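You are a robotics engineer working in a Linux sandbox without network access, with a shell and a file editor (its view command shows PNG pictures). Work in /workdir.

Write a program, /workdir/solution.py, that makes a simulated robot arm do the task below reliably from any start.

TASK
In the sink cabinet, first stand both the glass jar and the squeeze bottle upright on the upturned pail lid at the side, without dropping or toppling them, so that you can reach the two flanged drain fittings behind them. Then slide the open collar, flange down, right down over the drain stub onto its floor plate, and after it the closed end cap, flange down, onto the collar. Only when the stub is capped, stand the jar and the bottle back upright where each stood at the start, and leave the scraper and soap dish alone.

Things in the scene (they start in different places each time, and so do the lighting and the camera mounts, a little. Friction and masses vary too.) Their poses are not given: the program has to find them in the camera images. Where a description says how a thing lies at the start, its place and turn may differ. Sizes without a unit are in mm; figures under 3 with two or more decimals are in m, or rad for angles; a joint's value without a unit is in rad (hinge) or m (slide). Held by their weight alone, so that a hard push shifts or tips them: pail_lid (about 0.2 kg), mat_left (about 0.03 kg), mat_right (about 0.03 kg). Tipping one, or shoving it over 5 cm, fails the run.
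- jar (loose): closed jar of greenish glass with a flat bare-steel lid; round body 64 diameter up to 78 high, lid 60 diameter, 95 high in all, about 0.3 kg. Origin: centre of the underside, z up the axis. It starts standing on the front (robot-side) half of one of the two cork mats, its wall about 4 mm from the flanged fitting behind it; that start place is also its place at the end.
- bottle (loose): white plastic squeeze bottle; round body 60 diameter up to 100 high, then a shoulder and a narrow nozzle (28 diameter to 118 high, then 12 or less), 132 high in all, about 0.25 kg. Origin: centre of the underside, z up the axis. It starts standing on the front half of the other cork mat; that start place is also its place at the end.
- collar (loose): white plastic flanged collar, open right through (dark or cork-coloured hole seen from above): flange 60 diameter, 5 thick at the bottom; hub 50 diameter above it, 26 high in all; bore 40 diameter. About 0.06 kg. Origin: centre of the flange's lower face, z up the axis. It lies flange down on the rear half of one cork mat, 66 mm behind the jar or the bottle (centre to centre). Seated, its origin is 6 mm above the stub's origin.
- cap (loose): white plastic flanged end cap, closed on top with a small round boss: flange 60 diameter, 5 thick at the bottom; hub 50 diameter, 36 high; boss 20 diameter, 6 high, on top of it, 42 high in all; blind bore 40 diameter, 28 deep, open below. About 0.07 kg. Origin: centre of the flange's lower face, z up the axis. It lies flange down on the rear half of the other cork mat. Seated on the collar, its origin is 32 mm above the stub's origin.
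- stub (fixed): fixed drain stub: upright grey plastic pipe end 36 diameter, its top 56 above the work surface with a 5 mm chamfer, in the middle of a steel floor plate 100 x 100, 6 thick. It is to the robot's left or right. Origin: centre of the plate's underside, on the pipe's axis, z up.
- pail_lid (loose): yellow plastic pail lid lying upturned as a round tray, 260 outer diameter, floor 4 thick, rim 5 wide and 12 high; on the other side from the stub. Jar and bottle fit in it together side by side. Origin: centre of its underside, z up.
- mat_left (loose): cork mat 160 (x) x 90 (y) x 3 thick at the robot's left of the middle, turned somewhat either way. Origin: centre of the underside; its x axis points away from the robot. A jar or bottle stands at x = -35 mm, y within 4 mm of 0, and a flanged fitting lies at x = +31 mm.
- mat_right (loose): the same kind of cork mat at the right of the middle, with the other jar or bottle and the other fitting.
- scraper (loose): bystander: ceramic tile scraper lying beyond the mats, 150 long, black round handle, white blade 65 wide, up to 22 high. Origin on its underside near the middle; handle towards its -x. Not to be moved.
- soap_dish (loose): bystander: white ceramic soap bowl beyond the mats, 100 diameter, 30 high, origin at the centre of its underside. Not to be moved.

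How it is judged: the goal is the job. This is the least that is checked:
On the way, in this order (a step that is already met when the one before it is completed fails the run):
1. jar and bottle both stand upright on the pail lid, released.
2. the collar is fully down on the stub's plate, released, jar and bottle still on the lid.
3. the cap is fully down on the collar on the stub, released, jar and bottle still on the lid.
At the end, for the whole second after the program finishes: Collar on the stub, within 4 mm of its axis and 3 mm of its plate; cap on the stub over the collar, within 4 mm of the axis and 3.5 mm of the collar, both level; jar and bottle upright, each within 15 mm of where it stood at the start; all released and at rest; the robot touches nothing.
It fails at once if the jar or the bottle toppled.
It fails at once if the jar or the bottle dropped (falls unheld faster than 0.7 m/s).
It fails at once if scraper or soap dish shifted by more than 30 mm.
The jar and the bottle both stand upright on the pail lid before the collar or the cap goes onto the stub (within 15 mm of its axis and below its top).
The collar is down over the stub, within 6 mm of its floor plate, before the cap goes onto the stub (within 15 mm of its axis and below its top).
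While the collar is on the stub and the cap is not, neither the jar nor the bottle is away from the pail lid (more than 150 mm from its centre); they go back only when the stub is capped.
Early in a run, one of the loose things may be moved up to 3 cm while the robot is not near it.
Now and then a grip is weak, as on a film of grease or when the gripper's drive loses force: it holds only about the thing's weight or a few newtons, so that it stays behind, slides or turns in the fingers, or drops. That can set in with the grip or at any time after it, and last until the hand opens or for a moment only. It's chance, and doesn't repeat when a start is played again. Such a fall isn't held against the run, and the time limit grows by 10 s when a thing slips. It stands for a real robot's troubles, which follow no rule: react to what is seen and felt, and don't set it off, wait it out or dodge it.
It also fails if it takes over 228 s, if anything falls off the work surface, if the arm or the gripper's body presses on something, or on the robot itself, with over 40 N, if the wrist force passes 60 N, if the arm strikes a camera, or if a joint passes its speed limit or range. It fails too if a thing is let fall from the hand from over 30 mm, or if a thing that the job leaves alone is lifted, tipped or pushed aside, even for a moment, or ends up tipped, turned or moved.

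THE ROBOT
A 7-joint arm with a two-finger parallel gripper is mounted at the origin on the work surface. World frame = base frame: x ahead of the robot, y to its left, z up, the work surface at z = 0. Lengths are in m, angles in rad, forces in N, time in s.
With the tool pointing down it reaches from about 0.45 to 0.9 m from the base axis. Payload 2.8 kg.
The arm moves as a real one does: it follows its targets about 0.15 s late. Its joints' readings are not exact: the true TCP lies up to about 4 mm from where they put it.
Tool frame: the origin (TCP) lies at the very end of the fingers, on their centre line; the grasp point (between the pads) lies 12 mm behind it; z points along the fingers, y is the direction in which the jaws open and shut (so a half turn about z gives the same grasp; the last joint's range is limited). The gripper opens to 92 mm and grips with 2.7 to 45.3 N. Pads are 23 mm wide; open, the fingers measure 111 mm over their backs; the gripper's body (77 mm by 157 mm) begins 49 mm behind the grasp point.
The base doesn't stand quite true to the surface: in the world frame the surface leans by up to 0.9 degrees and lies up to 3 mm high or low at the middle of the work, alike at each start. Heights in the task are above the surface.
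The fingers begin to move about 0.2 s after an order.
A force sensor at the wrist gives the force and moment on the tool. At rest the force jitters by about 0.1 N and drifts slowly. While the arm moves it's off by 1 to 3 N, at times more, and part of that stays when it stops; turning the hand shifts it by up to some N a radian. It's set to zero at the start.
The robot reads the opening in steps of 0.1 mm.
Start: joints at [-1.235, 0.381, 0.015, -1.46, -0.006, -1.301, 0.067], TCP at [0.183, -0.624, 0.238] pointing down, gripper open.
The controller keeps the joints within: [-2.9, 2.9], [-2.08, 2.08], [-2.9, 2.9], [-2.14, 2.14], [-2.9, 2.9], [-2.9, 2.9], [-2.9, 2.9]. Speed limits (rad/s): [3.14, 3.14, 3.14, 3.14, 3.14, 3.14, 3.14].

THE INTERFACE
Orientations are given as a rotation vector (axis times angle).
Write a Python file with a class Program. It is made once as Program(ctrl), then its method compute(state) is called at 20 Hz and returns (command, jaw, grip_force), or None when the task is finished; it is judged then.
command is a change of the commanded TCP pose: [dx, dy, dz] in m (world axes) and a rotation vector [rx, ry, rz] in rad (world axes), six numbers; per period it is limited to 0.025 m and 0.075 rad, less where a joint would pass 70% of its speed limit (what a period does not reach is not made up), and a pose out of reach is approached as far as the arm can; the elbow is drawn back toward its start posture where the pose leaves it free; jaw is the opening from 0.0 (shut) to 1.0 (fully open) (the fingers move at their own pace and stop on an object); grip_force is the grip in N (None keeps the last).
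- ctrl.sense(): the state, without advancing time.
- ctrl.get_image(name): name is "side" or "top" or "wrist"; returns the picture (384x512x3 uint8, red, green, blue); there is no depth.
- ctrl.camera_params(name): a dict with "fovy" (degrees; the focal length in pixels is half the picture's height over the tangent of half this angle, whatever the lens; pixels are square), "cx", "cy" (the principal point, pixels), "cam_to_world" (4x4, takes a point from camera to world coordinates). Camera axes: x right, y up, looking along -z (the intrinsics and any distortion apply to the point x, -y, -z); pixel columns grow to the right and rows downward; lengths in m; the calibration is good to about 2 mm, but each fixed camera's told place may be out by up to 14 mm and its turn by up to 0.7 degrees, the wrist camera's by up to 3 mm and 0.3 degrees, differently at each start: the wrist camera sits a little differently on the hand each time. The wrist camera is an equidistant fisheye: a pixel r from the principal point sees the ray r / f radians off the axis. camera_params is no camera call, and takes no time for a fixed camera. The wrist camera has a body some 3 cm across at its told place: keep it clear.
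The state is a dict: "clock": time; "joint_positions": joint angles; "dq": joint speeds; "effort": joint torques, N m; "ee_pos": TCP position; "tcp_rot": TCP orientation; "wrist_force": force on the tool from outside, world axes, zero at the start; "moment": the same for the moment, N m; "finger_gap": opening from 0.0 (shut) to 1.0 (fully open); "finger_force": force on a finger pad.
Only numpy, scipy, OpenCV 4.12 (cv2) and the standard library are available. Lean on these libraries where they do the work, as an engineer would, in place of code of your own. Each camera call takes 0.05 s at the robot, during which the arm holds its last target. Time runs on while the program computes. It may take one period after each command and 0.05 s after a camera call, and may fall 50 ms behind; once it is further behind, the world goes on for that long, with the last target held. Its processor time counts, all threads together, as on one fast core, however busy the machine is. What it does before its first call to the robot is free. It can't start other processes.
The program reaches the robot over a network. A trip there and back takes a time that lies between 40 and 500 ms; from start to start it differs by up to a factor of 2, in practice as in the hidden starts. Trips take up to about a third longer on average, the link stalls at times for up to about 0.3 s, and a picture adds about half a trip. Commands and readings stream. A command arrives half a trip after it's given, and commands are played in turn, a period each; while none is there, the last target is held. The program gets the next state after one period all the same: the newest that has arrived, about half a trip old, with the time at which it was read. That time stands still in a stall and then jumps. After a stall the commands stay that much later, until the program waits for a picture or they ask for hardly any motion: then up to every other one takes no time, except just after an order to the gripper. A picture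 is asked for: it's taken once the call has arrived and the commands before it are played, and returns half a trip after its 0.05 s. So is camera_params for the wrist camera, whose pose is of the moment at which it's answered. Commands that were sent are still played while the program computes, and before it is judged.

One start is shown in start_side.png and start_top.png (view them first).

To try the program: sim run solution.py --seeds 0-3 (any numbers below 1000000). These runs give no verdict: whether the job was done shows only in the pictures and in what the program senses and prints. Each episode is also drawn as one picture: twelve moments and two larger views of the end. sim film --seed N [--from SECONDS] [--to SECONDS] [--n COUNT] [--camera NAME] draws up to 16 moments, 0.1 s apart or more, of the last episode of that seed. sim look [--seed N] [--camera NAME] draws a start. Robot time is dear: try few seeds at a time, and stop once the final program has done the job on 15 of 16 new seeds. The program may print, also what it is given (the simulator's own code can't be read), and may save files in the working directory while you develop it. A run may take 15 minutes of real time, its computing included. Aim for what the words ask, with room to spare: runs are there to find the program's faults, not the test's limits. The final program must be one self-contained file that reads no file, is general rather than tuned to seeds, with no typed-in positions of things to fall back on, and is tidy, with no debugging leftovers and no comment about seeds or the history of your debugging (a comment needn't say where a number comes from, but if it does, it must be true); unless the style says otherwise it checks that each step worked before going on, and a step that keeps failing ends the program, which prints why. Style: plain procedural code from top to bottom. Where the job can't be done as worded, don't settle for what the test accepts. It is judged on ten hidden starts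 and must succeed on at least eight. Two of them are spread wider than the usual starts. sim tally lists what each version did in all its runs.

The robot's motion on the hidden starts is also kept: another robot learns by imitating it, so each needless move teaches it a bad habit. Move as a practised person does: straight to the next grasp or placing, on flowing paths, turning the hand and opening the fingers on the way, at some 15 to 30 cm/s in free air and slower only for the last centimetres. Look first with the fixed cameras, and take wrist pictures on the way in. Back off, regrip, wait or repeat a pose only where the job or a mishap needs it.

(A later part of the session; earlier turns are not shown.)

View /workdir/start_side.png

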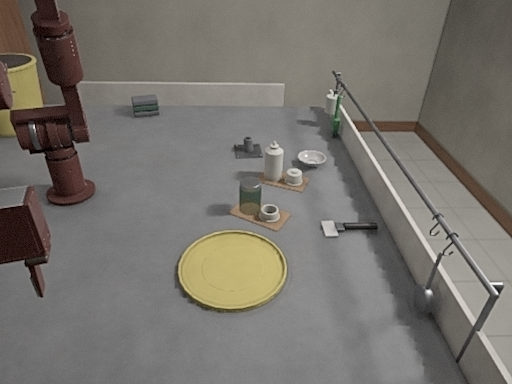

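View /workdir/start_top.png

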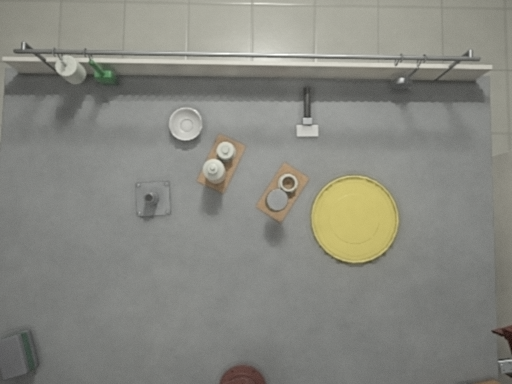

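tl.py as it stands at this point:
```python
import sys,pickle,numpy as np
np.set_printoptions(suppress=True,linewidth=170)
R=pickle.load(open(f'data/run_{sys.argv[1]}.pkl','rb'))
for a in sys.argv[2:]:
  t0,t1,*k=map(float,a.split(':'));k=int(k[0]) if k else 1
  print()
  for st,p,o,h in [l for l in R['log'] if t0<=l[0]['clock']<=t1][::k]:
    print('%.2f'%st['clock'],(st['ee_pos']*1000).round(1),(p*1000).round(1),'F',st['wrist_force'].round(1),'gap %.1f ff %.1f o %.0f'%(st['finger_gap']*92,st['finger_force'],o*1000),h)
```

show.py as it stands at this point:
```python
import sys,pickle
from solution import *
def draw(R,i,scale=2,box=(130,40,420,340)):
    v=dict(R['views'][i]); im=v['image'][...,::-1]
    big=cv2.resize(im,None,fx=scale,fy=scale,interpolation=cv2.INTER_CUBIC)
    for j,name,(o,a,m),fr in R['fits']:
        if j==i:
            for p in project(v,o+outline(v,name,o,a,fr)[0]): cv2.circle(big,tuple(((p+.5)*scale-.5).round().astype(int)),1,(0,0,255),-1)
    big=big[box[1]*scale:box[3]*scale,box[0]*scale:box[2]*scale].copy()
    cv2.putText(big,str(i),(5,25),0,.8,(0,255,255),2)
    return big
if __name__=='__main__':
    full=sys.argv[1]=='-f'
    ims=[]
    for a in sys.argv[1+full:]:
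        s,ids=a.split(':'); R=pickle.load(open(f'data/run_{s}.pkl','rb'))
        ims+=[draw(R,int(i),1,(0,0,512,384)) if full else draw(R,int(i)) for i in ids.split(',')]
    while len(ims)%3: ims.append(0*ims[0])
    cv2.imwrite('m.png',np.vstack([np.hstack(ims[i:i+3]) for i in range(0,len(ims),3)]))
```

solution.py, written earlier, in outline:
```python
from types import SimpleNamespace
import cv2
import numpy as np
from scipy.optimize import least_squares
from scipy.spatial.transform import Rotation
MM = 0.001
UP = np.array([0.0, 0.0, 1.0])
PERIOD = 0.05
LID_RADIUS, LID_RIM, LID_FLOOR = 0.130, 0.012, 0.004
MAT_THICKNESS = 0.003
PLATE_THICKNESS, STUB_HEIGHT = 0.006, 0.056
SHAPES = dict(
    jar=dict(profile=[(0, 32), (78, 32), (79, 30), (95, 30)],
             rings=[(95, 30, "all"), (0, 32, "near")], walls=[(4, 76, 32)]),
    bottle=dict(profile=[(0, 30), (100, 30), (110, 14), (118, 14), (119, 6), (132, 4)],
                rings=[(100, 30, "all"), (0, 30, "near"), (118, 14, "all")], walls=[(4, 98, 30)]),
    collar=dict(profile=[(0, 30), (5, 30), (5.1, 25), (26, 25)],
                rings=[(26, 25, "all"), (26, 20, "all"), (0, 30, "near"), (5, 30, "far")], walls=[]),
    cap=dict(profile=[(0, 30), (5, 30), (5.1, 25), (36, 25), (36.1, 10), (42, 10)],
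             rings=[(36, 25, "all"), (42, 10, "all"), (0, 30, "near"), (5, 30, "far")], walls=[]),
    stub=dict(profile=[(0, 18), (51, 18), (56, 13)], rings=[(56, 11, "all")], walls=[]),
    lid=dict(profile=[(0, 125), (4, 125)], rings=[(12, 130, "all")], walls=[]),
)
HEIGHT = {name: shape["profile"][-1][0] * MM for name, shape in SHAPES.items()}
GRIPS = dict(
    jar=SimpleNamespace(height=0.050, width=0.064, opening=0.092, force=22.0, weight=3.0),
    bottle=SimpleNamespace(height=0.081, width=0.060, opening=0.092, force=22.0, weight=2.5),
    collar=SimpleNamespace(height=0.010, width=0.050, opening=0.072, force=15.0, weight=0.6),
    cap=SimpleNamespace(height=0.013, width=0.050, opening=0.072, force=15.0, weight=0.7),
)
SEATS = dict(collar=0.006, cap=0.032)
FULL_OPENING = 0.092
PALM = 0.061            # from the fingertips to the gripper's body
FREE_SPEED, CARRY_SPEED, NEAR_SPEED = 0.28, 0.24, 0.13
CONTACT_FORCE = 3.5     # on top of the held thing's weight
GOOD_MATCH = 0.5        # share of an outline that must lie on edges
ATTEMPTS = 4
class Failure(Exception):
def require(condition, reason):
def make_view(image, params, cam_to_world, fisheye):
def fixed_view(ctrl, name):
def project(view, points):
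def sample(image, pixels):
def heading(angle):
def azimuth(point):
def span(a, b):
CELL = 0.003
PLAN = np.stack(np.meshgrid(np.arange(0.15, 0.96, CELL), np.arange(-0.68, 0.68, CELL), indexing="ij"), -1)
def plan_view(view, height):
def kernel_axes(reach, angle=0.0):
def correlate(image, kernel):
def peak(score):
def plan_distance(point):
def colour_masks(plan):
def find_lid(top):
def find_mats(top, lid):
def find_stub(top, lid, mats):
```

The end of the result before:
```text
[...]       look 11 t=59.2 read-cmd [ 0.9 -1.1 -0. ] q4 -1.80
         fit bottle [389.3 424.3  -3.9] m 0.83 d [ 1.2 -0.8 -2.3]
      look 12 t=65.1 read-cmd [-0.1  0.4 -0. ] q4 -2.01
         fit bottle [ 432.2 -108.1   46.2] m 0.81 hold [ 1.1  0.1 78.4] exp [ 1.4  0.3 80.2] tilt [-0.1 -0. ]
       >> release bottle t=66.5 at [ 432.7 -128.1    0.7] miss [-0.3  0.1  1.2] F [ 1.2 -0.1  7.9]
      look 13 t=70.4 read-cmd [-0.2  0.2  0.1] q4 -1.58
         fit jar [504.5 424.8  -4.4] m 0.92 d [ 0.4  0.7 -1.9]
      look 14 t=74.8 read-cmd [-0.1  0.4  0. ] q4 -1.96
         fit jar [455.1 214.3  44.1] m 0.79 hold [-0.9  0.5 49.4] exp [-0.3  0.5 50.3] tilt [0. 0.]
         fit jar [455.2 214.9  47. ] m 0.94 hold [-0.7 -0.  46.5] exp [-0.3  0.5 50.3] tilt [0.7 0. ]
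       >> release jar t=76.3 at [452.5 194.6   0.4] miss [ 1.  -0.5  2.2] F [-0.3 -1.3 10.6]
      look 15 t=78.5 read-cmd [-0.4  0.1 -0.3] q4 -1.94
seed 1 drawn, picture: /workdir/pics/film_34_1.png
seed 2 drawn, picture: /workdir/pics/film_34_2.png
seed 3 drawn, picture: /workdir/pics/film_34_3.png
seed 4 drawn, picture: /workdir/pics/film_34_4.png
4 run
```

```bash
cd /workdir; python3 tl.py 4 28.2:29.9 31.3:33.5; python3 show.py 1:3 3:1,5 4:8,14 2:1 2:5 3:3 1:5
```

View /workdir/m.png

```text

28.23 [514.9 203.7  43.9] [516.2 200.8   6. ] F [ 1.3 -0.   0.3] gap 72.1 ff 0.0 o 72 None
28.28 [515.5 202.5  36.6] [516.2 200.8   5.8] F [ 2.  -1.1  0.6] gap 72.1 ff 0.0 o 72 None
28.32 [515.7 201.9  32.4] [516.2 200.8   5.8] F [ 2.6 -2.   0.8] gap 72.1 ff 0.0 o 72 None
28.32 [515.7 201.9  32.4] [516.2 200.8   5.8] F [ 2.6 -2.   0.8] gap 72.1 ff 0.0 o 0 None
28.42 [516.4 199.8  20.6] [516.2 200.8   5.8] F [3.  0.2 0.7] gap 72.1 ff 0.0 o 0 None
28.48 [516.4 199.3  15.4] [516.2 200.8   5.8] F [ 2.2 -0.1 -0.3] gap 72.1 ff 0.0 o 0 None
28.52 [516.3 199.6  12. ] [516.2 200.8   5.8] F [ 1.9 -0.4 -0.4] gap 72.1 ff 0.0 o 0 None
28.58 [516.3 199.9   9.2] [516.2 200.8   5.8] F [ 1.9  0.1 -0.2] gap 72.1 ff 0.0 o 0 None
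28.63 [516.3 200.1   7.8] [516.2 200.8   5.8] F [ 2.2 -0.1  0.3] gap 72.1 ff 0.0 o 0 None
28.68 [516.3 200.4   6.9] [516.2 200.8   5.8] F [ 2.1 -0.8  0.4] gap 72.1 ff 0.0 o 0 None
28.73 [516.3 200.7   6.5] [516.2 200.8   5.8] F [ 2.4 -0.6  0.3] gap 72.1 ff 0.0 o 0 None
28.78 [516.3 201.    6.2] [516.2 200.8   5.8] F [ 2.5 -0.1  0. ] gap 72.1 ff 0.0 o 0 None
28.82 [516.2 201.2   6.1] [516.2 200.8   5.8] F [ 2.3 -0.1  0. ] gap 72.1 ff 0.0 o 0 None
28.87 [516.2 201.3   6. ] [516.2 200.8   5.8] F [ 2.3 -0.3  0.3] gap 72.1 ff 0.0 o 0 None
28.89 [516.2 201.3   6. ] [516.2 200.8   5.8] F [ 2.2 -0.2  0.3] gap 71.0 ff 0.0 o 0 None
28.94 [516.1 201.3   5.9] [516.2 200.8   5.8] F [ 2.2 -0.5  0.4] gap 63.2 ff 0.0 o 0 None
29.02 [516.3 200.8   6.3] [516.2 200.8   6. ] F [ 2.6 -0.2  9.9] gap 57.8 ff 16.9 o 72 None
29.04 [516.3 200.8   6.5] [516.2 200.8   6.7] F [ 2.2 -0.4 11.7] gap 57.5 ff 15.7 o 72 None
29.07 [516.3 200.8   6.5] [516.2 200.8   8.6] F [ 2.4 -0.2 11.3] gap 57.5 ff 15.5 o 72 None
29.12 [516.3 200.8   6.5] [516.2 200.8  12.3] F [ 2.5 -0.2 11.1] gap 57.5 ff 15.4 o 72 None
29.21 [516.3 200.8   6.6] [516.2 200.8  18. ] F [ 2.5 -0.  10.7] gap 57.5 ff 15.2 o 72 None
29.23 [516.3 200.8   6.6] [516.2 200.8  25.8] F [ 2.3 -0.1 10.7] gap 57.5 ff 15.2 o 72 None
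29.28 [516.3 200.8   6.6] [516.2 200.8  34.8] F [ 2.3 -0.2 10.6] gap 57.5 ff 15.1 o 72 None
29.38 [516.3 200.8   6.6] [516.2 200.8  44.2] F [ 2.5 -0.2 10.3] gap 57.5 ff 15.0 o 72 None
29.43 [516.3 200.8   6.6] [516.2 200.8  52.8] F [ 2.4 -0.3  9.5] gap 57.5 ff 14.8 o 72 None
29.47 [516.3 200.8   6.6] [516.2 200.8  59.7] F [ 2.8 -0.4  8.6] gap 57.5 ff 14.5 o 72 None
29.52 [516.3 200.8   6.8] [516.2 200.8  64.5] F [ 2.6 -0.9  5.4] gap 57.4 ff 13.3 o 72 None
29.57 [516.3 200.9   7. ] [516.2 200.8  67.4] F [ 2.2 -0.3 -0.7] gap 61.7 ff 0.0 o 72 None
29.62 [515.7 201.    8.4] [516.2 200.8  68.7] F [ 2.2  0.9 -0.6] gap 68.3 ff 0.0 o 72 None
29.68 [514.3 200.3  12.5] [516.2 200.8  69.2] F [ 3.6 -0.1 -0.6] gap 70.9 ff 0.0 o 72 None
29.72 [513.3 199.8  17. ] [516.2 200.8  69.3] F [ 2.8 -0.9 -0.3] gap 71.5 ff 0.0 o 72 None
29.75 [512.5 199.5  21.8] [516.2 200.8  69.3] F [ 2.4 -1.2 -0.4] gap 71.8 ff 0.0 o 72 None
29.80 [512.7 199.8  30. ] [516.2 200.8  69.3] F [ 3.9 -1.6 -0.1] gap 71.9 ff 0.0 o 72 None
29.88 [514.4 201.   44.2] [516.2 200.8  69.3] F [ 2.9 -0.7  1.8] gap 71.9 ff 0.0 o 72 None

31.33 [517.1 201.2  29.8] [516.6 200.9   6.8] F [ 2.4 -0.7  1.3] gap 72.1 ff 0.0 o 0 None
31.38 [516.9 201.   25.3] [516.6 200.9   6.8] F [ 1.3 -0.2 -0.2] gap 72.1 ff 0.0 o 0 None
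31.43 [516.8 200.8  19.8] [516.6 200.9   6.8] F [ 1.9 -0.1 -0.6] gap 72.1 ff 0.0 o 0 None
31.48 [516.8 200.5  16.2] [516.6 200.9   6.8] F [ 2.1 -0.1 -0.3] gap 72.1 ff 0.0 o 0 None
31.50 [516.9 200.4  15.1] [516.6 200.9   6.8] F [ 2.3 -0.1  0.2] gap 72.1 ff 0.0 o 0 None
31.55 [517.  200.1  12.3] [516.6 200.9   6.8] F [ 2.4 -0.5  0.1] gap 72.1 ff 0.0 o 0 None
31.60 [517.1 199.9  10.1] [516.6 200.9   6.8] F [ 2.6 -0.5 -0.2] gap 72.1 ff 0.0 o 0 None
31.65 [517.  200.1   8.7] [516.6 200.9   6.8] F [1.5 0.  0.4] gap 72.1 ff 0.0 o 0 None
31.73 [516.9 200.5   7.5] [516.6 200.9   6.8] F [ 1.9 -0.4  0. ] gap 72.1 ff 0.0 o 0 None
31.79 [516.9 200.7   7.3] [516.6 200.9   6.8] F [ 2.3 -0.4 -0.3] gap 72.1 ff 0.0 o 0 None
31.84 [516.8 200.9   7.2] [516.6 200.9   6.8] F [ 2.5 -0.5  0.2] gap 71.0 ff 0.0 o 0 None
31.86 [516.8 201.    7.1] [516.6 200.9   6.8] F [ 2.3 -0.5  0.1] gap 69.1 ff 0.0 o 0 None
31.91 [516.7 201.2   7.1] [516.6 200.9   6.8] F [ 2.1 -0.5  0. ] gap 59.7 ff 0.3 o 0 None
31.99 [516.6 201.4   7.9] [516.6 200.9   6.9] F [ 2.9 -1.3 11.9] gap 50.4 ff 59.4 o 0 collar
32.01 [516.6 201.4   7.9] [516.6 200.9   7.2] F [ 2.6 -1.  11.2] gap 50.4 ff 59.8 o 0 collar
32.06 [516.6 201.4   7.9] [516.6 200.9   8.1] F [ 1.9  0.4 12.1] gap 50.4 ff 60.2 o 0 collar
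32.12 [516.8 201.3   8.2] [516.6 200.9   9.8] F [ 1.6  0.2 12.2] gap 51.1 ff 10.9 o 0 collar
32.17 [516.8 201.4   8.2] [516.6 200.9  12.5] F [ 2.3 -1.  11.4] gap 51.3 ff 6.6 o 0 collar
32.24 [516.9 201.3   8.2] [516.6 200.9  16.3] F [ 1.7 -0.2 12.2] gap 51.4 ff 6.3 o 0 collar
32.28 [516.9 201.4   8.2] [516.6 200.9  21.1] F [ 1.7 -0.6 12.4] gap 51.4 ff 6.3 o 0 collar
32.33 [516.9 201.4   8.2] [516.6 200.9  26.7] F [ 1.8 -0.5 12.3] gap 51.4 ff 6.3 o 0 collar
32.35 [516.9 201.4   8.2] [516.6 200.9  32.9] F [ 1.7 -0.6 12.2] gap 51.4 ff 6.2 o 0 collar
32.39 [516.9 201.4   8.2] [516.6 200.9  39.3] F [ 1.8 -0.6 11.8] gap 51.4 ff 6.0 o 0 collar
32.47 [516.9 201.4   8.2] [516.5 200.6  45.6] F [ 1.7 -0.4  9.7] gap 51.4 ff 4.9 o 0 collar
32.52 [517.  201.4   8.3] [516.3 199.6  51.6] F [ 2.1 -0.5  6.1] gap 51.4 ff 3.2 o 0 collar
32.57 [516.9 201.7   8.5] [515.8 197.5  57. ] F [ 2.  -0.8  1.8] gap 52.6 ff 0.9 o 0 collar
32.62 [516.6 201.3   9.3] [514.9 193.7  61.6] F [ 1.8 -0.3 -0.1] gap 51.4 ff 0.1 o 0 collar
32.67 [515.6 200.8  11.5] [513.6 188.2  65.2] F [ 2.8 -0.5 -0.4] gap 51.4 ff 0.2 o 0 collar
32.72 [514.7 200.4  14.7] [511.8 180.7  67.8] F [2.8 0.1 0.2] gap 51.3 ff 0.4 o 0 collar
32.77 [513.8 199.9  19.2] [509.6 171.5  69.6] F [2.8 0.4 0.5] gap 51.2 ff 0.7 o 0 collar
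32.81 [513.4 199.8  23.9] [507.1 161.1  70.7] F [ 2.1 -0.   0.2] gap 51.1 ff 1.1 o 0 collar
32.86 [513.7 199.9  30.1] [505.7 155.4  71.3] F [ 1.2 -0.5 -0.3] gap 44.8 ff 0.0 o 0 collar
32.94 [515.4 200.5  41. ] [505.  152.2  71.6] F [ 1.1 -1.7 -0.9] gap 9.7 ff 0.0 o 0 collar
32.99 [516.2 200.4  47.4] [504.6 150.5  71.8] F [ 2.1 -0.2  0.5] gap 3.4 ff 0.0 o 0 collar
33.04 [515.5 199.4  53.2] [504.6 150.5  71.8] F [ 2.4 -0.9  0.2] gap 1.2 ff 0.0 o 0 collar
33.09 [514.5 197.4  58.4] [504.6 150.5  71.8] F [0.8 0.6 0.8] gap 0.5 ff 0.0 o 0 collar
33.12 [514.5 195.4  61. ] [504.6 150.5  71.8] F [2.1 0.  0.2] gap 0.5 ff 0.0 o 0 collar
33.14 [515.  193.   63.3] [504.6 150.5  71.8] F [ 4.2  1.1 -1. ] gap 0.5 ff 0.0 o 0 collar
33.19 [514.  186.3  66.9] [504.5 150.6  71.8] F [ 2.4  1.  -0.3] gap 0.5 ff 0.0 o 72 None
```

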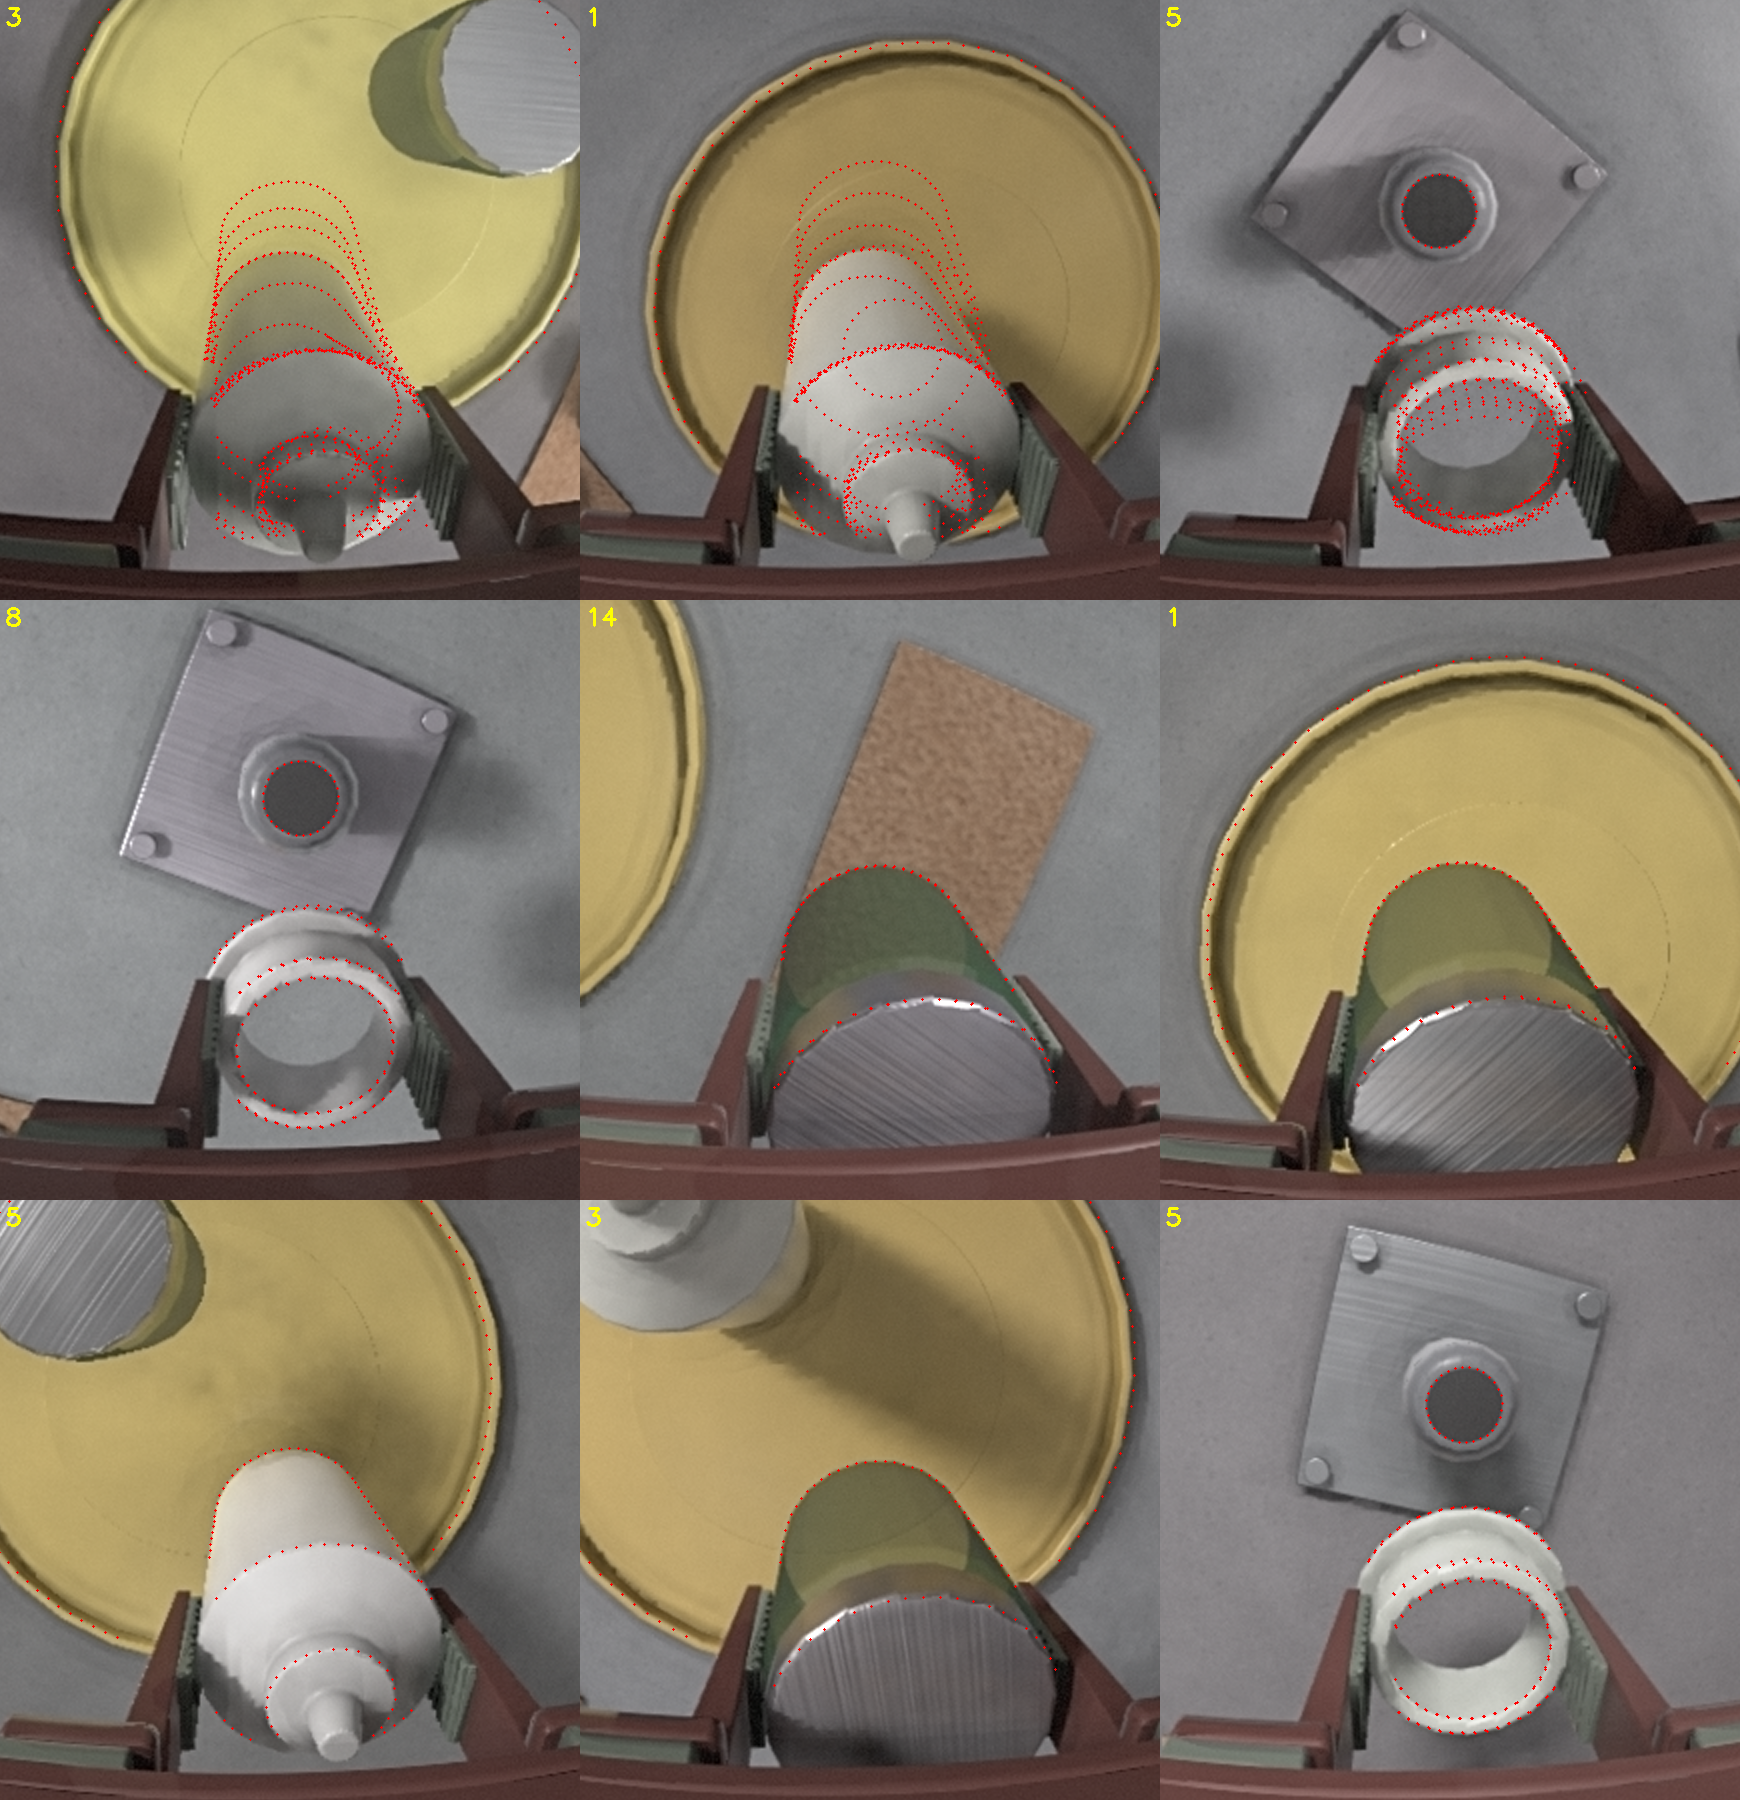

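```bash
cd /workdir; cat > ba_collect.py <<'E'
import sys,pickle,copy
import solution as S
from solution import *
obs=[]
for sd in sys.argv[1:]:
    R=pickle.load(open(f'data/run_{sd}.pkl','rb'))
    epoch={k:0 for k in SHAPES}
    for v in R['views']:
        v=dict(v); v['image']=v['image'].astype(np.float32)
        if v['held']: epoch[v['held']]+=1
        tool=np.eye(4);tool[:3,:3]=v['tool'];tool[:3,3]=v['tcp']
        for k,g in v['places'].items():
            front=[(n,p,UP) for n,p in v['places'].items() if n not in(k,'lid',v['held'])]
            if v['held']:
                ho=v['tcp']+v['tool']@(v['hold'][0] if isinstance(v['hold'],tuple) else v['hold'])
                if k!=v['held']: front.append((v['held'],ho,UP))
            vv=yellowness(v) if k=='lid' else v
            if k==v['held']:
                if v['gap']<0.04: continue
                o,a,m=refine(v,k,ho,UP,np.diag([.003,.003,.003,0,0,0])[:3]); front=[]
            else:
                px=project(v,g)
                if not(30<px[0]<480 and 20<px[1]<270): continue
                if k in('collar','cap') and span(g,v['places']['stub'])<.02: continue
                o,m=locate(v,k,g,0.03,front)
            if m<0.5 or (k!=v['held'] and m<0.7): continue
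            full=copy.deepcopy(SHAPES[k])
            parts=[dict(rings=[r],walls=[]) for r in full['rings']]+[dict(rings=[],walls=[w]) for w in full['walls']]
            for i,pt in enumerate(parts):
                SHAPES[k].update(pt)
                try: P,N=outline(vv,k,o,UP,front)
                except ValueError: P=[]
                SHAPES[k].update(full)
                if len(P)<4: continue
                px=project(v,o+P); off,cl=nearest_edges(vv,px,N,2.5)
                obs.append(dict(seed=sd,view=v['id'],name=k,held=k==v['held'],key=(sd,k,epoch[k],v['id'] if k==v['held'] else -1),part=(k,i),P=P,N=N,E=px+off[:,None]*N,cl=cl,o=o,tool=tool,pose=v['pose'],focal=v['focal'],centre=v['centre']))
pickle.dump(obs,open('data/obs.pkl','wb'));print(len(obs))
E
cat > ba.py <<'E'
import sys,pickle
from solution import *
from scipy.sparse import lil_matrix
np.set_printoptions(suppress=True,precision=2,linewidth=170)
obs=pickle.load(open('data/obs.pkl','rb'))
FOC=float(sys.argv[1])
idx={};sig=[]
def add(k,s):
    if k not in idx: idx[k]=np.arange(len(sig),len(sig)+len(s)); sig.extend(s)
    return idx[k]
o0={}
for b in obs:
    o0.setdefault(b['key'],b['o'])
    b['i']=[add('f',[FOC,FOC]),add(('m',b['seed']),[1.5]*3+[.15]*3),add(b['key'],[30]*3),add(b['part'],[1.,.5]),add(('v',b['seed'],b['view']),[.5]*3+[.05]*3),add(('b',b['name']),[.2])]
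sig=np.array(sig)
def res1(b,x):
    f,m,o,p,v,bias=[x[i] for i in b['i']]
    M=np.eye(4);M[:3,3]=(m+v)[:3]*MM;M[:3,:3]=Rotation.from_rotvec(np.radians((m+v)[3:])).as_matrix()
    view=dict(pose=b['pose']@M,fisheye=True,focal=b['focal']*(1+f[0]/100),centre=b['centre'])
    rad=b['P']*[1,1,0];rad/=np.linalg.norm(rad,axis=1,keepdims=True)
    px=project(view,o0[b['key']]+o*MM+b['P']+rad*p[0]*MM+UP*p[1]*MM)
    d=px-b['centre'];px=px+d*f[1]/100*(d**2).sum(1,keepdims=True)/b['focal']**2
    return ((px-b['E'])*b['N']).sum(1)*b['cl']
x=np.zeros(len(sig))
for it in range(8):
    H=np.diag(1/sig**2);g=x/sig**2;tot=[]
    for b in obs:
        ii=np.concatenate(b['i'][:5]);r=res1(b,x);J=np.empty((len(r),len(ii)))
        for c,i in enumerate(ii):
            y=x.copy();y[i]+=1e-3;J[:,c]=(res1(b,y)-r)/1e-3
        w=1/(1+(r/0.5)**2)/1.0**2
        H[np.ix_(ii,ii)]+=J.T@(J*w[:,None]);g[ii]+=J.T@(w*r);tot.append(r)
    x-=np.linalg.solve(H,g)
print('med',np.median(np.abs(np.concatenate(tot))))
sd=np.sqrt(np.diag(np.linalg.inv(H)))
for k,i in idx.items():
    if k=='f' or k[0]=='m': print(k,x[i],sd[i])
for k in sorted(k for k in idx if k[0] in SHAPES):
    sh=SHAPES[k[0]];print(k,(sh['rings']+sh['walls'])[k[1]],'dr,dz',x[idx[k]],sd[idx[k]])
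rows=[]
for k,o in o0.items():
    n=len({b['view'] for b in obs if b['key']==k})
    if k[3]<0 and k[2]==0 and n>1:
        p=o*1000+x[idx[k]];p[2]-=3*(k[1] in GRIPS);rows.append((k,p))
A=np.array([[1,p[0]-550,p[1]] for k,p in rows]);z=np.array([p[2] for k,p in rows]);c=np.linalg.lstsq(A,z,rcond=None)[0];print('plane',c*[1,1000,1000])
for (k,p),r in zip(rows,z-A@c): print(k[:2],p,round(r,1))
E
python3 ba_collect.py 0 11 1 2 3 4; time python3 ba.py 3;  python3 ba.py 0.001 | head -24
```

```text
498
med 0.25061618300227484
f [ 0.83 -0.35] [0.18 0.11]
('m', '0') [-0.75  0.3   0.32  0.14  0.19  0.  ] [0.87 0.97 1.38 0.06 0.06 0.11]
('m', '11') [ 0.01  0.6  -0.26  0.2  -0.1  -0.07] [1.15 1.15 1.4  0.06 0.06 0.09]
('m', '1') [ 1.03  1.37  0.42  0.15 -0.07  0.01] [0.95 0.87 1.43 0.05 0.06 0.1 ]
('m', '2') [-0.05  2.87  0.78  0.2   0.27 -0.02] [1.31 1.3  1.46 0.05 0.05 0.12]
('m', '3') [ 0.81 -1.21 -0.34  0.12  0.17  0.02] [1.06 0.96 1.43 0.05 0.05 0.1 ]
('m', '4') [-0.48 -0.6  -0.18  0.2  -0.02 -0.05] [0.8  0.85 1.42 0.06 0.05 0.09]
('bottle', 0) (100, 30, 'all') dr,dz [-0.33 -0.08] [0.06 0.31]
('bottle', 1) (0, 30, 'near') dr,dz [-0.55  0.64] [0.1  0.38]
('bottle', 2) (118, 14, 'all') dr,dz [-0.27 -0.52] [0.04 0.32]
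('bottle', 3) (4, 98, 30) dr,dz [-0.1  -0.03] [0.06 0.5 ]
('cap', 0) (36, 25, 'all') dr,dz [-0.32 -0.23] [0.05 0.3 ]
('cap', 1) (42, 10, 'all') dr,dz [-0.36 -0.57] [0.04 0.3 ]
('cap', 2) (0, 30, 'near') dr,dz [-0.67  0.98] [0.11 0.36]
('cap', 3) (5, 30, 'far') dr,dz [-0.54 -0.16] [0.09 0.42]
('collar', 0) (26, 25, 'all') dr,dz [-0.47 -0.56] [0.04 0.28]
('collar', 1) (26, 20, 'all') dr,dz [ 0.02 -0.56] [0.04 0.29]
('collar', 2) (0, 30, 'near') dr,dz [-0.7  1.7] [0.09 0.33]
('collar', 3) (5, 30, 'far') dr,dz [-0.44 -0.57] [0.08 0.39]
('jar', 0) (95, 30, 'all') dr,dz [-0.44 -0.53] [0.04 0.38]
('jar', 1) (0, 32, 'near') dr,dz [-0.37  0.51] [0.07 0.38]
('jar', 2) (4, 76, 32) dr,dz [-0.22  0.02] [0.05 0.5 ]
('lid', 0) (12, 130, 'all') dr,dz [ 1.34 -0.01] [0.13 0.5 ]
('stub', 0) (56, 11, 'all') dr,dz [-0.18  0.  ] [0.06 0.5 ]
plane [-1.17 12.28 -3.11]
('0', 'bottle') [398.29 155.92  -0.65] 2.9
('0', 'collar') [462.97 172.23  -0.62] 2.2
('0', 'cap') [544.49  26.46  -0.94] 0.4
('0', 'stub') [387.19 409.79   0.89] 5.3
('0', 'lid') [ 432.06 -336.79   -8.17] -6.6
('11', 'collar') [463.72 214.36  -3.64] -0.7
('11', 'lid') [455.64 446.91  -8.85] -5.1
('11', 'cap') [ 442.8  -218.52    0.8 ] 2.6
('11', 'stub') [ 539.37 -425.57    2.19] 2.2
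('1', 'collar') [499.55 212.99  -2.66] -0.2
('1', 'lid') [449.21 421.07  -4.2 ] -0.5
('1', 'stub') [ 434.36 -436.91    3.94] 5.2
('1', 'cap') [ 492.01 -197.75    0.56] 1.8
('2', 'bottle') [447.05 165.13  -3.23] -0.3
('2', 'collar') [516.35 192.26  -2.72] -0.5
('2', 'cap') [621.12  30.77  -1.91] -1.5
('2', 'lid') [ 430.15 -390.98  -11.02] -9.6
('3', 'jar') [470.55   6.04   1.19] 3.4
('3', 'collar') [ 536.76 -188.77    1.31] 2.1
('3', 'cap') [537.09   6.69   0.93] 2.3
('3', 'lid') [ 437.44 -414.26   -4.19] -2.9
('3', 'stub') [572.4  333.31  -0.31] 1.6
('4', 'lid') [445.45 423.73  -7.29] -3.5
('4', 'collar') [517.65 201.43  -6.05] -3.9
('4', 'stub') [ 391.34 -346.53    1.01] 3.1
('4', 'cap') [ 500.54 -123.72   -0.92] 0.5
med 0.25032061619047274
f [0. 0.] [0. 0.]
('m', '0') [-0.6   0.3   0.11  0.07  0.19  0.01] [0.87 0.97 1.38 0.06 0.06 0.11]
('m', '11') [ 0.04  0.7  -0.35  0.14 -0.1  -0.06] [1.15 1.15 1.4  0.06 0.06 0.09]
('m', '1') [ 1.03  1.38  0.37  0.1  -0.06  0.01] [0.95 0.87 1.43 0.05 0.06 0.1 ]
('m', '2') [-0.11  2.98  0.75  0.13  0.28 -0.02] [1.31 1.3  1.46 0.05 0.05 0.12]
('m', '3') [ 0.72 -1.02 -0.35  0.06  0.16  0.01] [1.06 0.96 1.43 0.05 0.05 0.1 ]
('m', '4') [-0.56 -0.33 -0.16  0.15 -0.02 -0.03] [0.8  0.84 1.42 0.05 0.05 0.09]
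('bottle', 0) (100, 30, 'all') dr,dz [-0.32 -0.09] [0.06 0.31]
('bottle', 1) (0, 30, 'near') dr,dz [-0.54  0.8 ] [0.1  0.37]
('bottle', 2) (118, 14, 'all') dr,dz [-0.26 -0.66] [0.04 0.32]
('bottle', 3) (4, 98, 30) dr,dz [-0.09 -0.03] [0.06 0.5 ]
('cap', 0) (36, 25, 'all') dr,dz [-0.31 -0.26] [0.05 0.3 ]
('cap', 1) (42, 10, 'all') dr,dz [-0.35 -0.64] [0.04 0.3 ]
('cap', 2) (0, 30, 'near') dr,dz [-0.68  1.03] [0.11 0.36]
('cap', 3) (5, 30, 'far') dr,dz [-0.51 -0.13] [0.09 0.42]
('collar', 0) (26, 25, 'all') dr,dz [-0.47 -0.57] [0.04 0.28]
('collar', 1) (26, 20, 'all') dr,dz [ 0.01 -0.58] [0.04 0.28]
('collar', 2) (0, 30, 'near') dr,dz [-0.73  1.69] [0.09 0.33]
('collar', 3) (5, 30, 'far') dr,dz [-0.45 -0.53] [0.08 0.39]
('jar', 0) (95, 30, 'all') dr,dz [-0.43 -0.65] [0.04 0.38]
('jar', 1) (0, 32, 'near') dr,dz [-0.35  0.64] [0.07 0.38]
('jar', 2) (4, 76, 32) dr,dz [-0.19  0.03] [0.05 0.5 ]
('lid', 0) (12, 130, 'all') dr,dz [ 1.44 -0.01] [0.13 0.5 ]

real	0m13.944s
user	0m14.843s
sys	0m0.204s
```

```bash
cd /workdir; cat > t5.py <<'E'
import pickle,cv2,numpy as np
from solution import *
out=[]
for sd in (0,11,1,2,3,4):
    R=pickle.load(open(f'data/run_{sd}.pkl','rb'));v=R['views'][0]
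    im=v['image'][...,::-1]
    big=cv2.resize(im,None,fx=6,fy=6,interpolation=cv2.INTER_CUBIC)
    for y in(-.046,.046):
      for x in (-.0115,0,.0115):
        for z in (0,-.012,-.024):
          p=project(v,v['tcp']+v['tool']@[x,y,z]);cv2.circle(big,tuple(((p+.5)*6-.5).round().astype(int)),2,(0,255,255),-1)
    out.append(np.hstack([big[220*6:320*6,160*6:225*6],big[220*6:320*6,345*6:420*6]]))
cv2.imwrite('m.png',np.vstack([np.hstack(out[i:i+2]) for i in (0,2,4)]))
E
python3 t5.py
```

View /workdir/m.png

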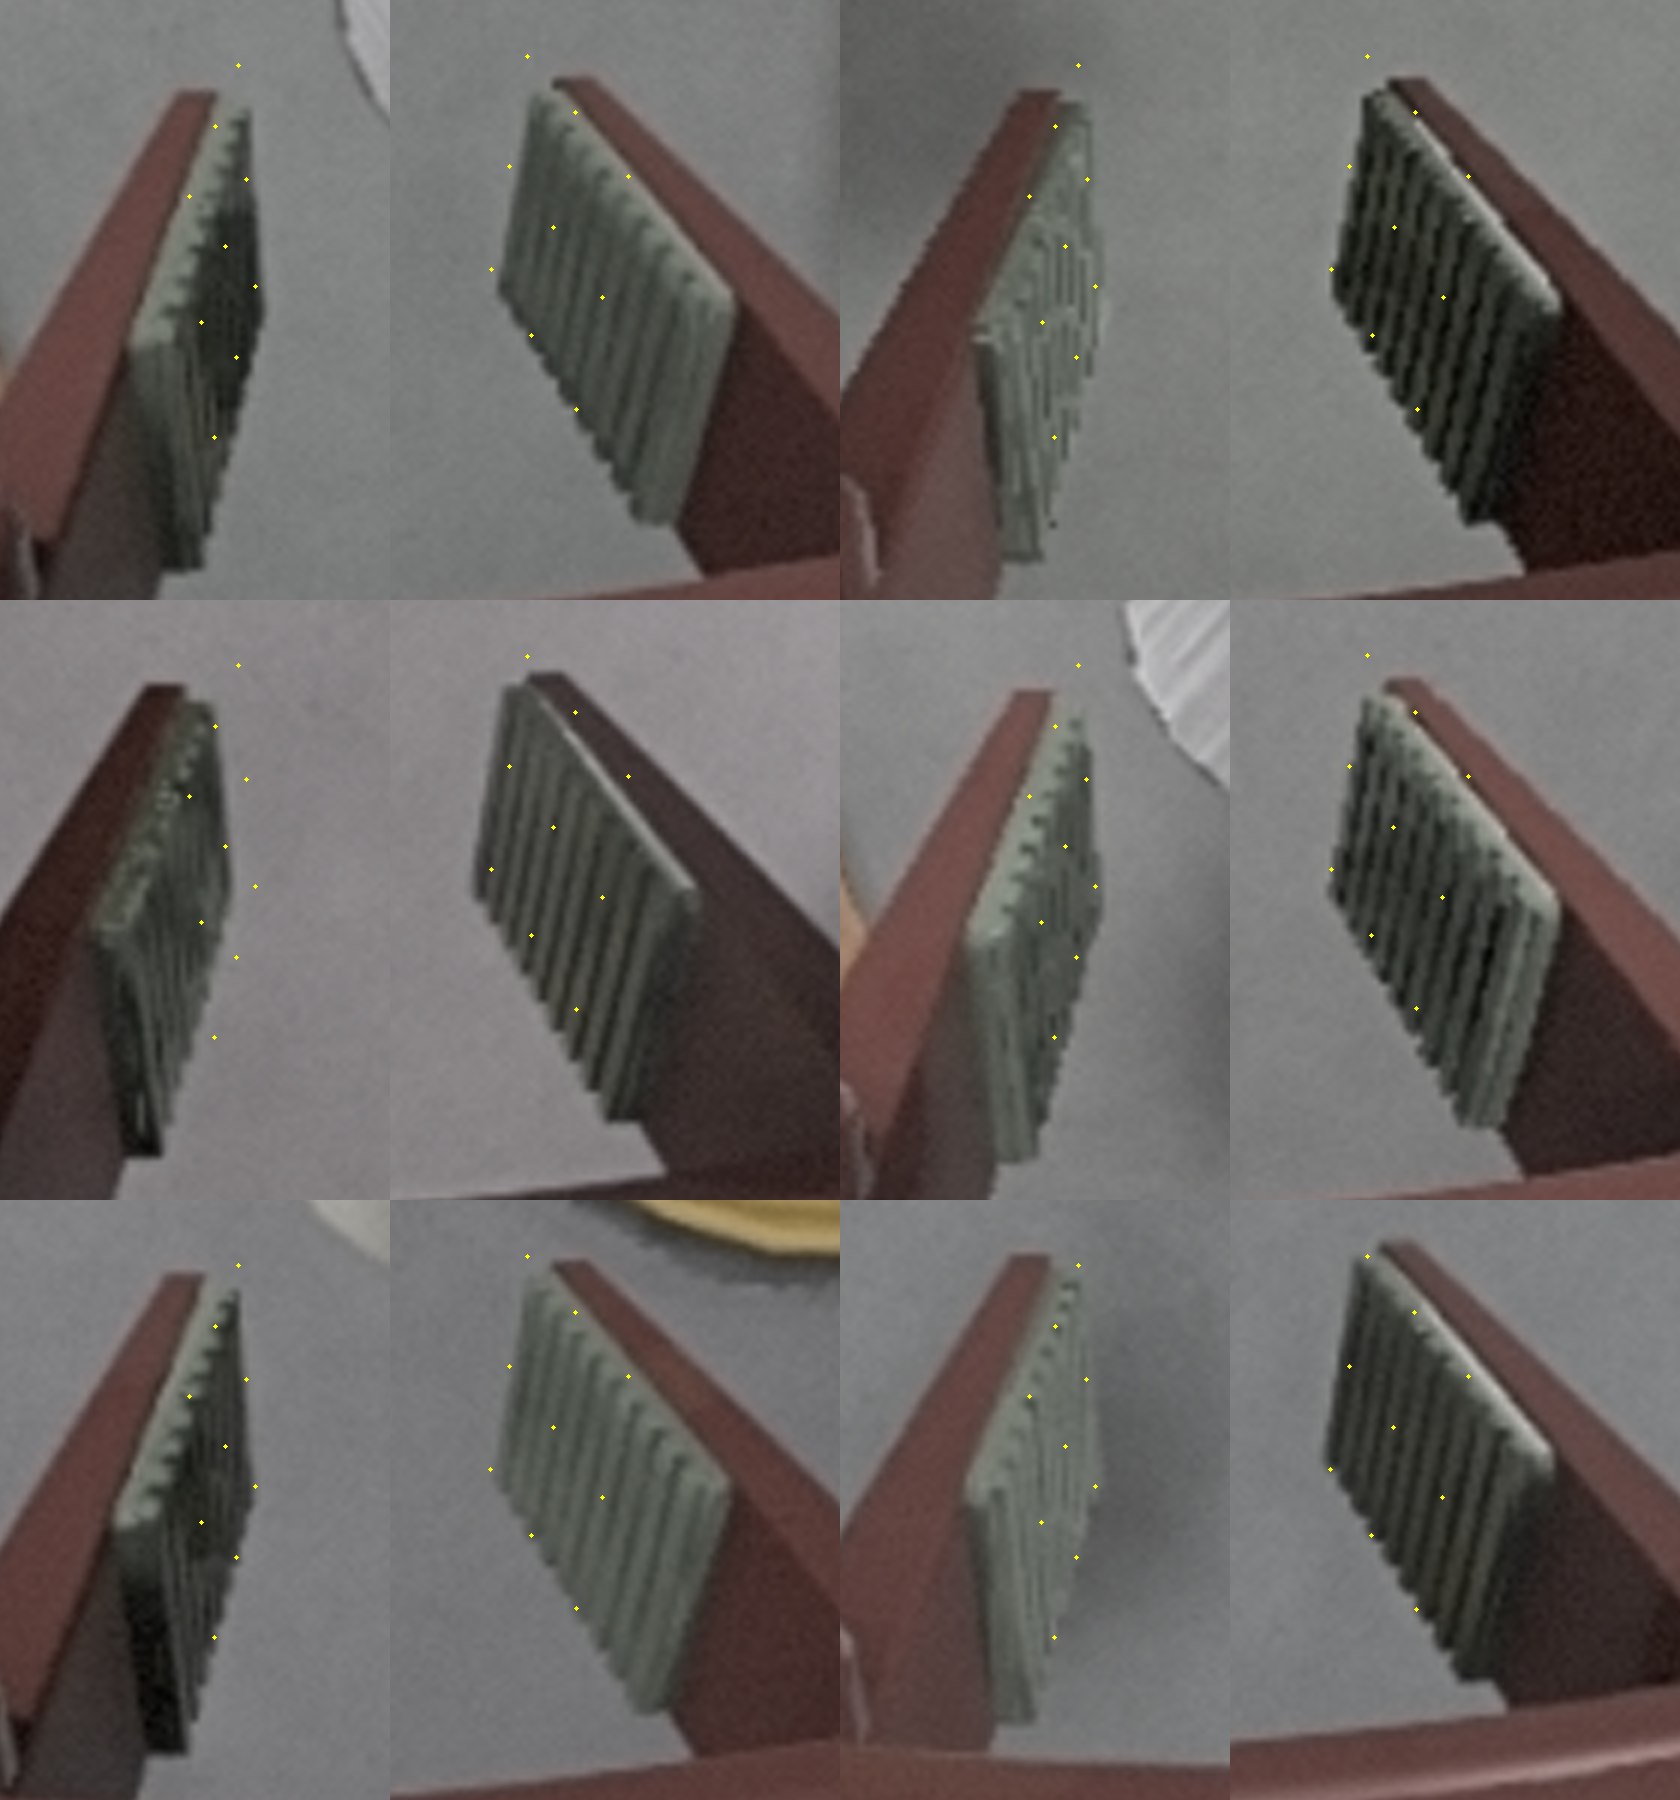

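```bash
cd /workdir; cat > t6.py <<'E'
import pickle,cv2,numpy as np
from solution import *
out=[]
for sd,i in ((2,1),(2,5),(1,1),(3,1)):
    R=pickle.load(open(f'data/run_{sd}.pkl','rb'));v=dict(R['views'][i]);v['image']=v['image'].astype(np.float32)
    y=yellowness(v)
    big=cv2.resize((y['image']*2.5).astype(np.uint8),None,fx=2,fy=2,interpolation=cv2.INTER_CUBIC)
    for j,name,(o,a,m),fr in R['fits']:
        if j==i and name=='lid':
            for p in project(v,o+outline(v,name,o,a,fr)[0]): cv2.circle(big,tuple(((p+.5)*2-.5).round().astype(int)),1,(0,0,255),-1)
    out.append(big[:640,100:960])
cv2.imwrite('m.png',np.vstack([np.hstack(out[i:i+2]) for i in (0,2)]))
E
python3 t6.py
```

View /workdir/m.png

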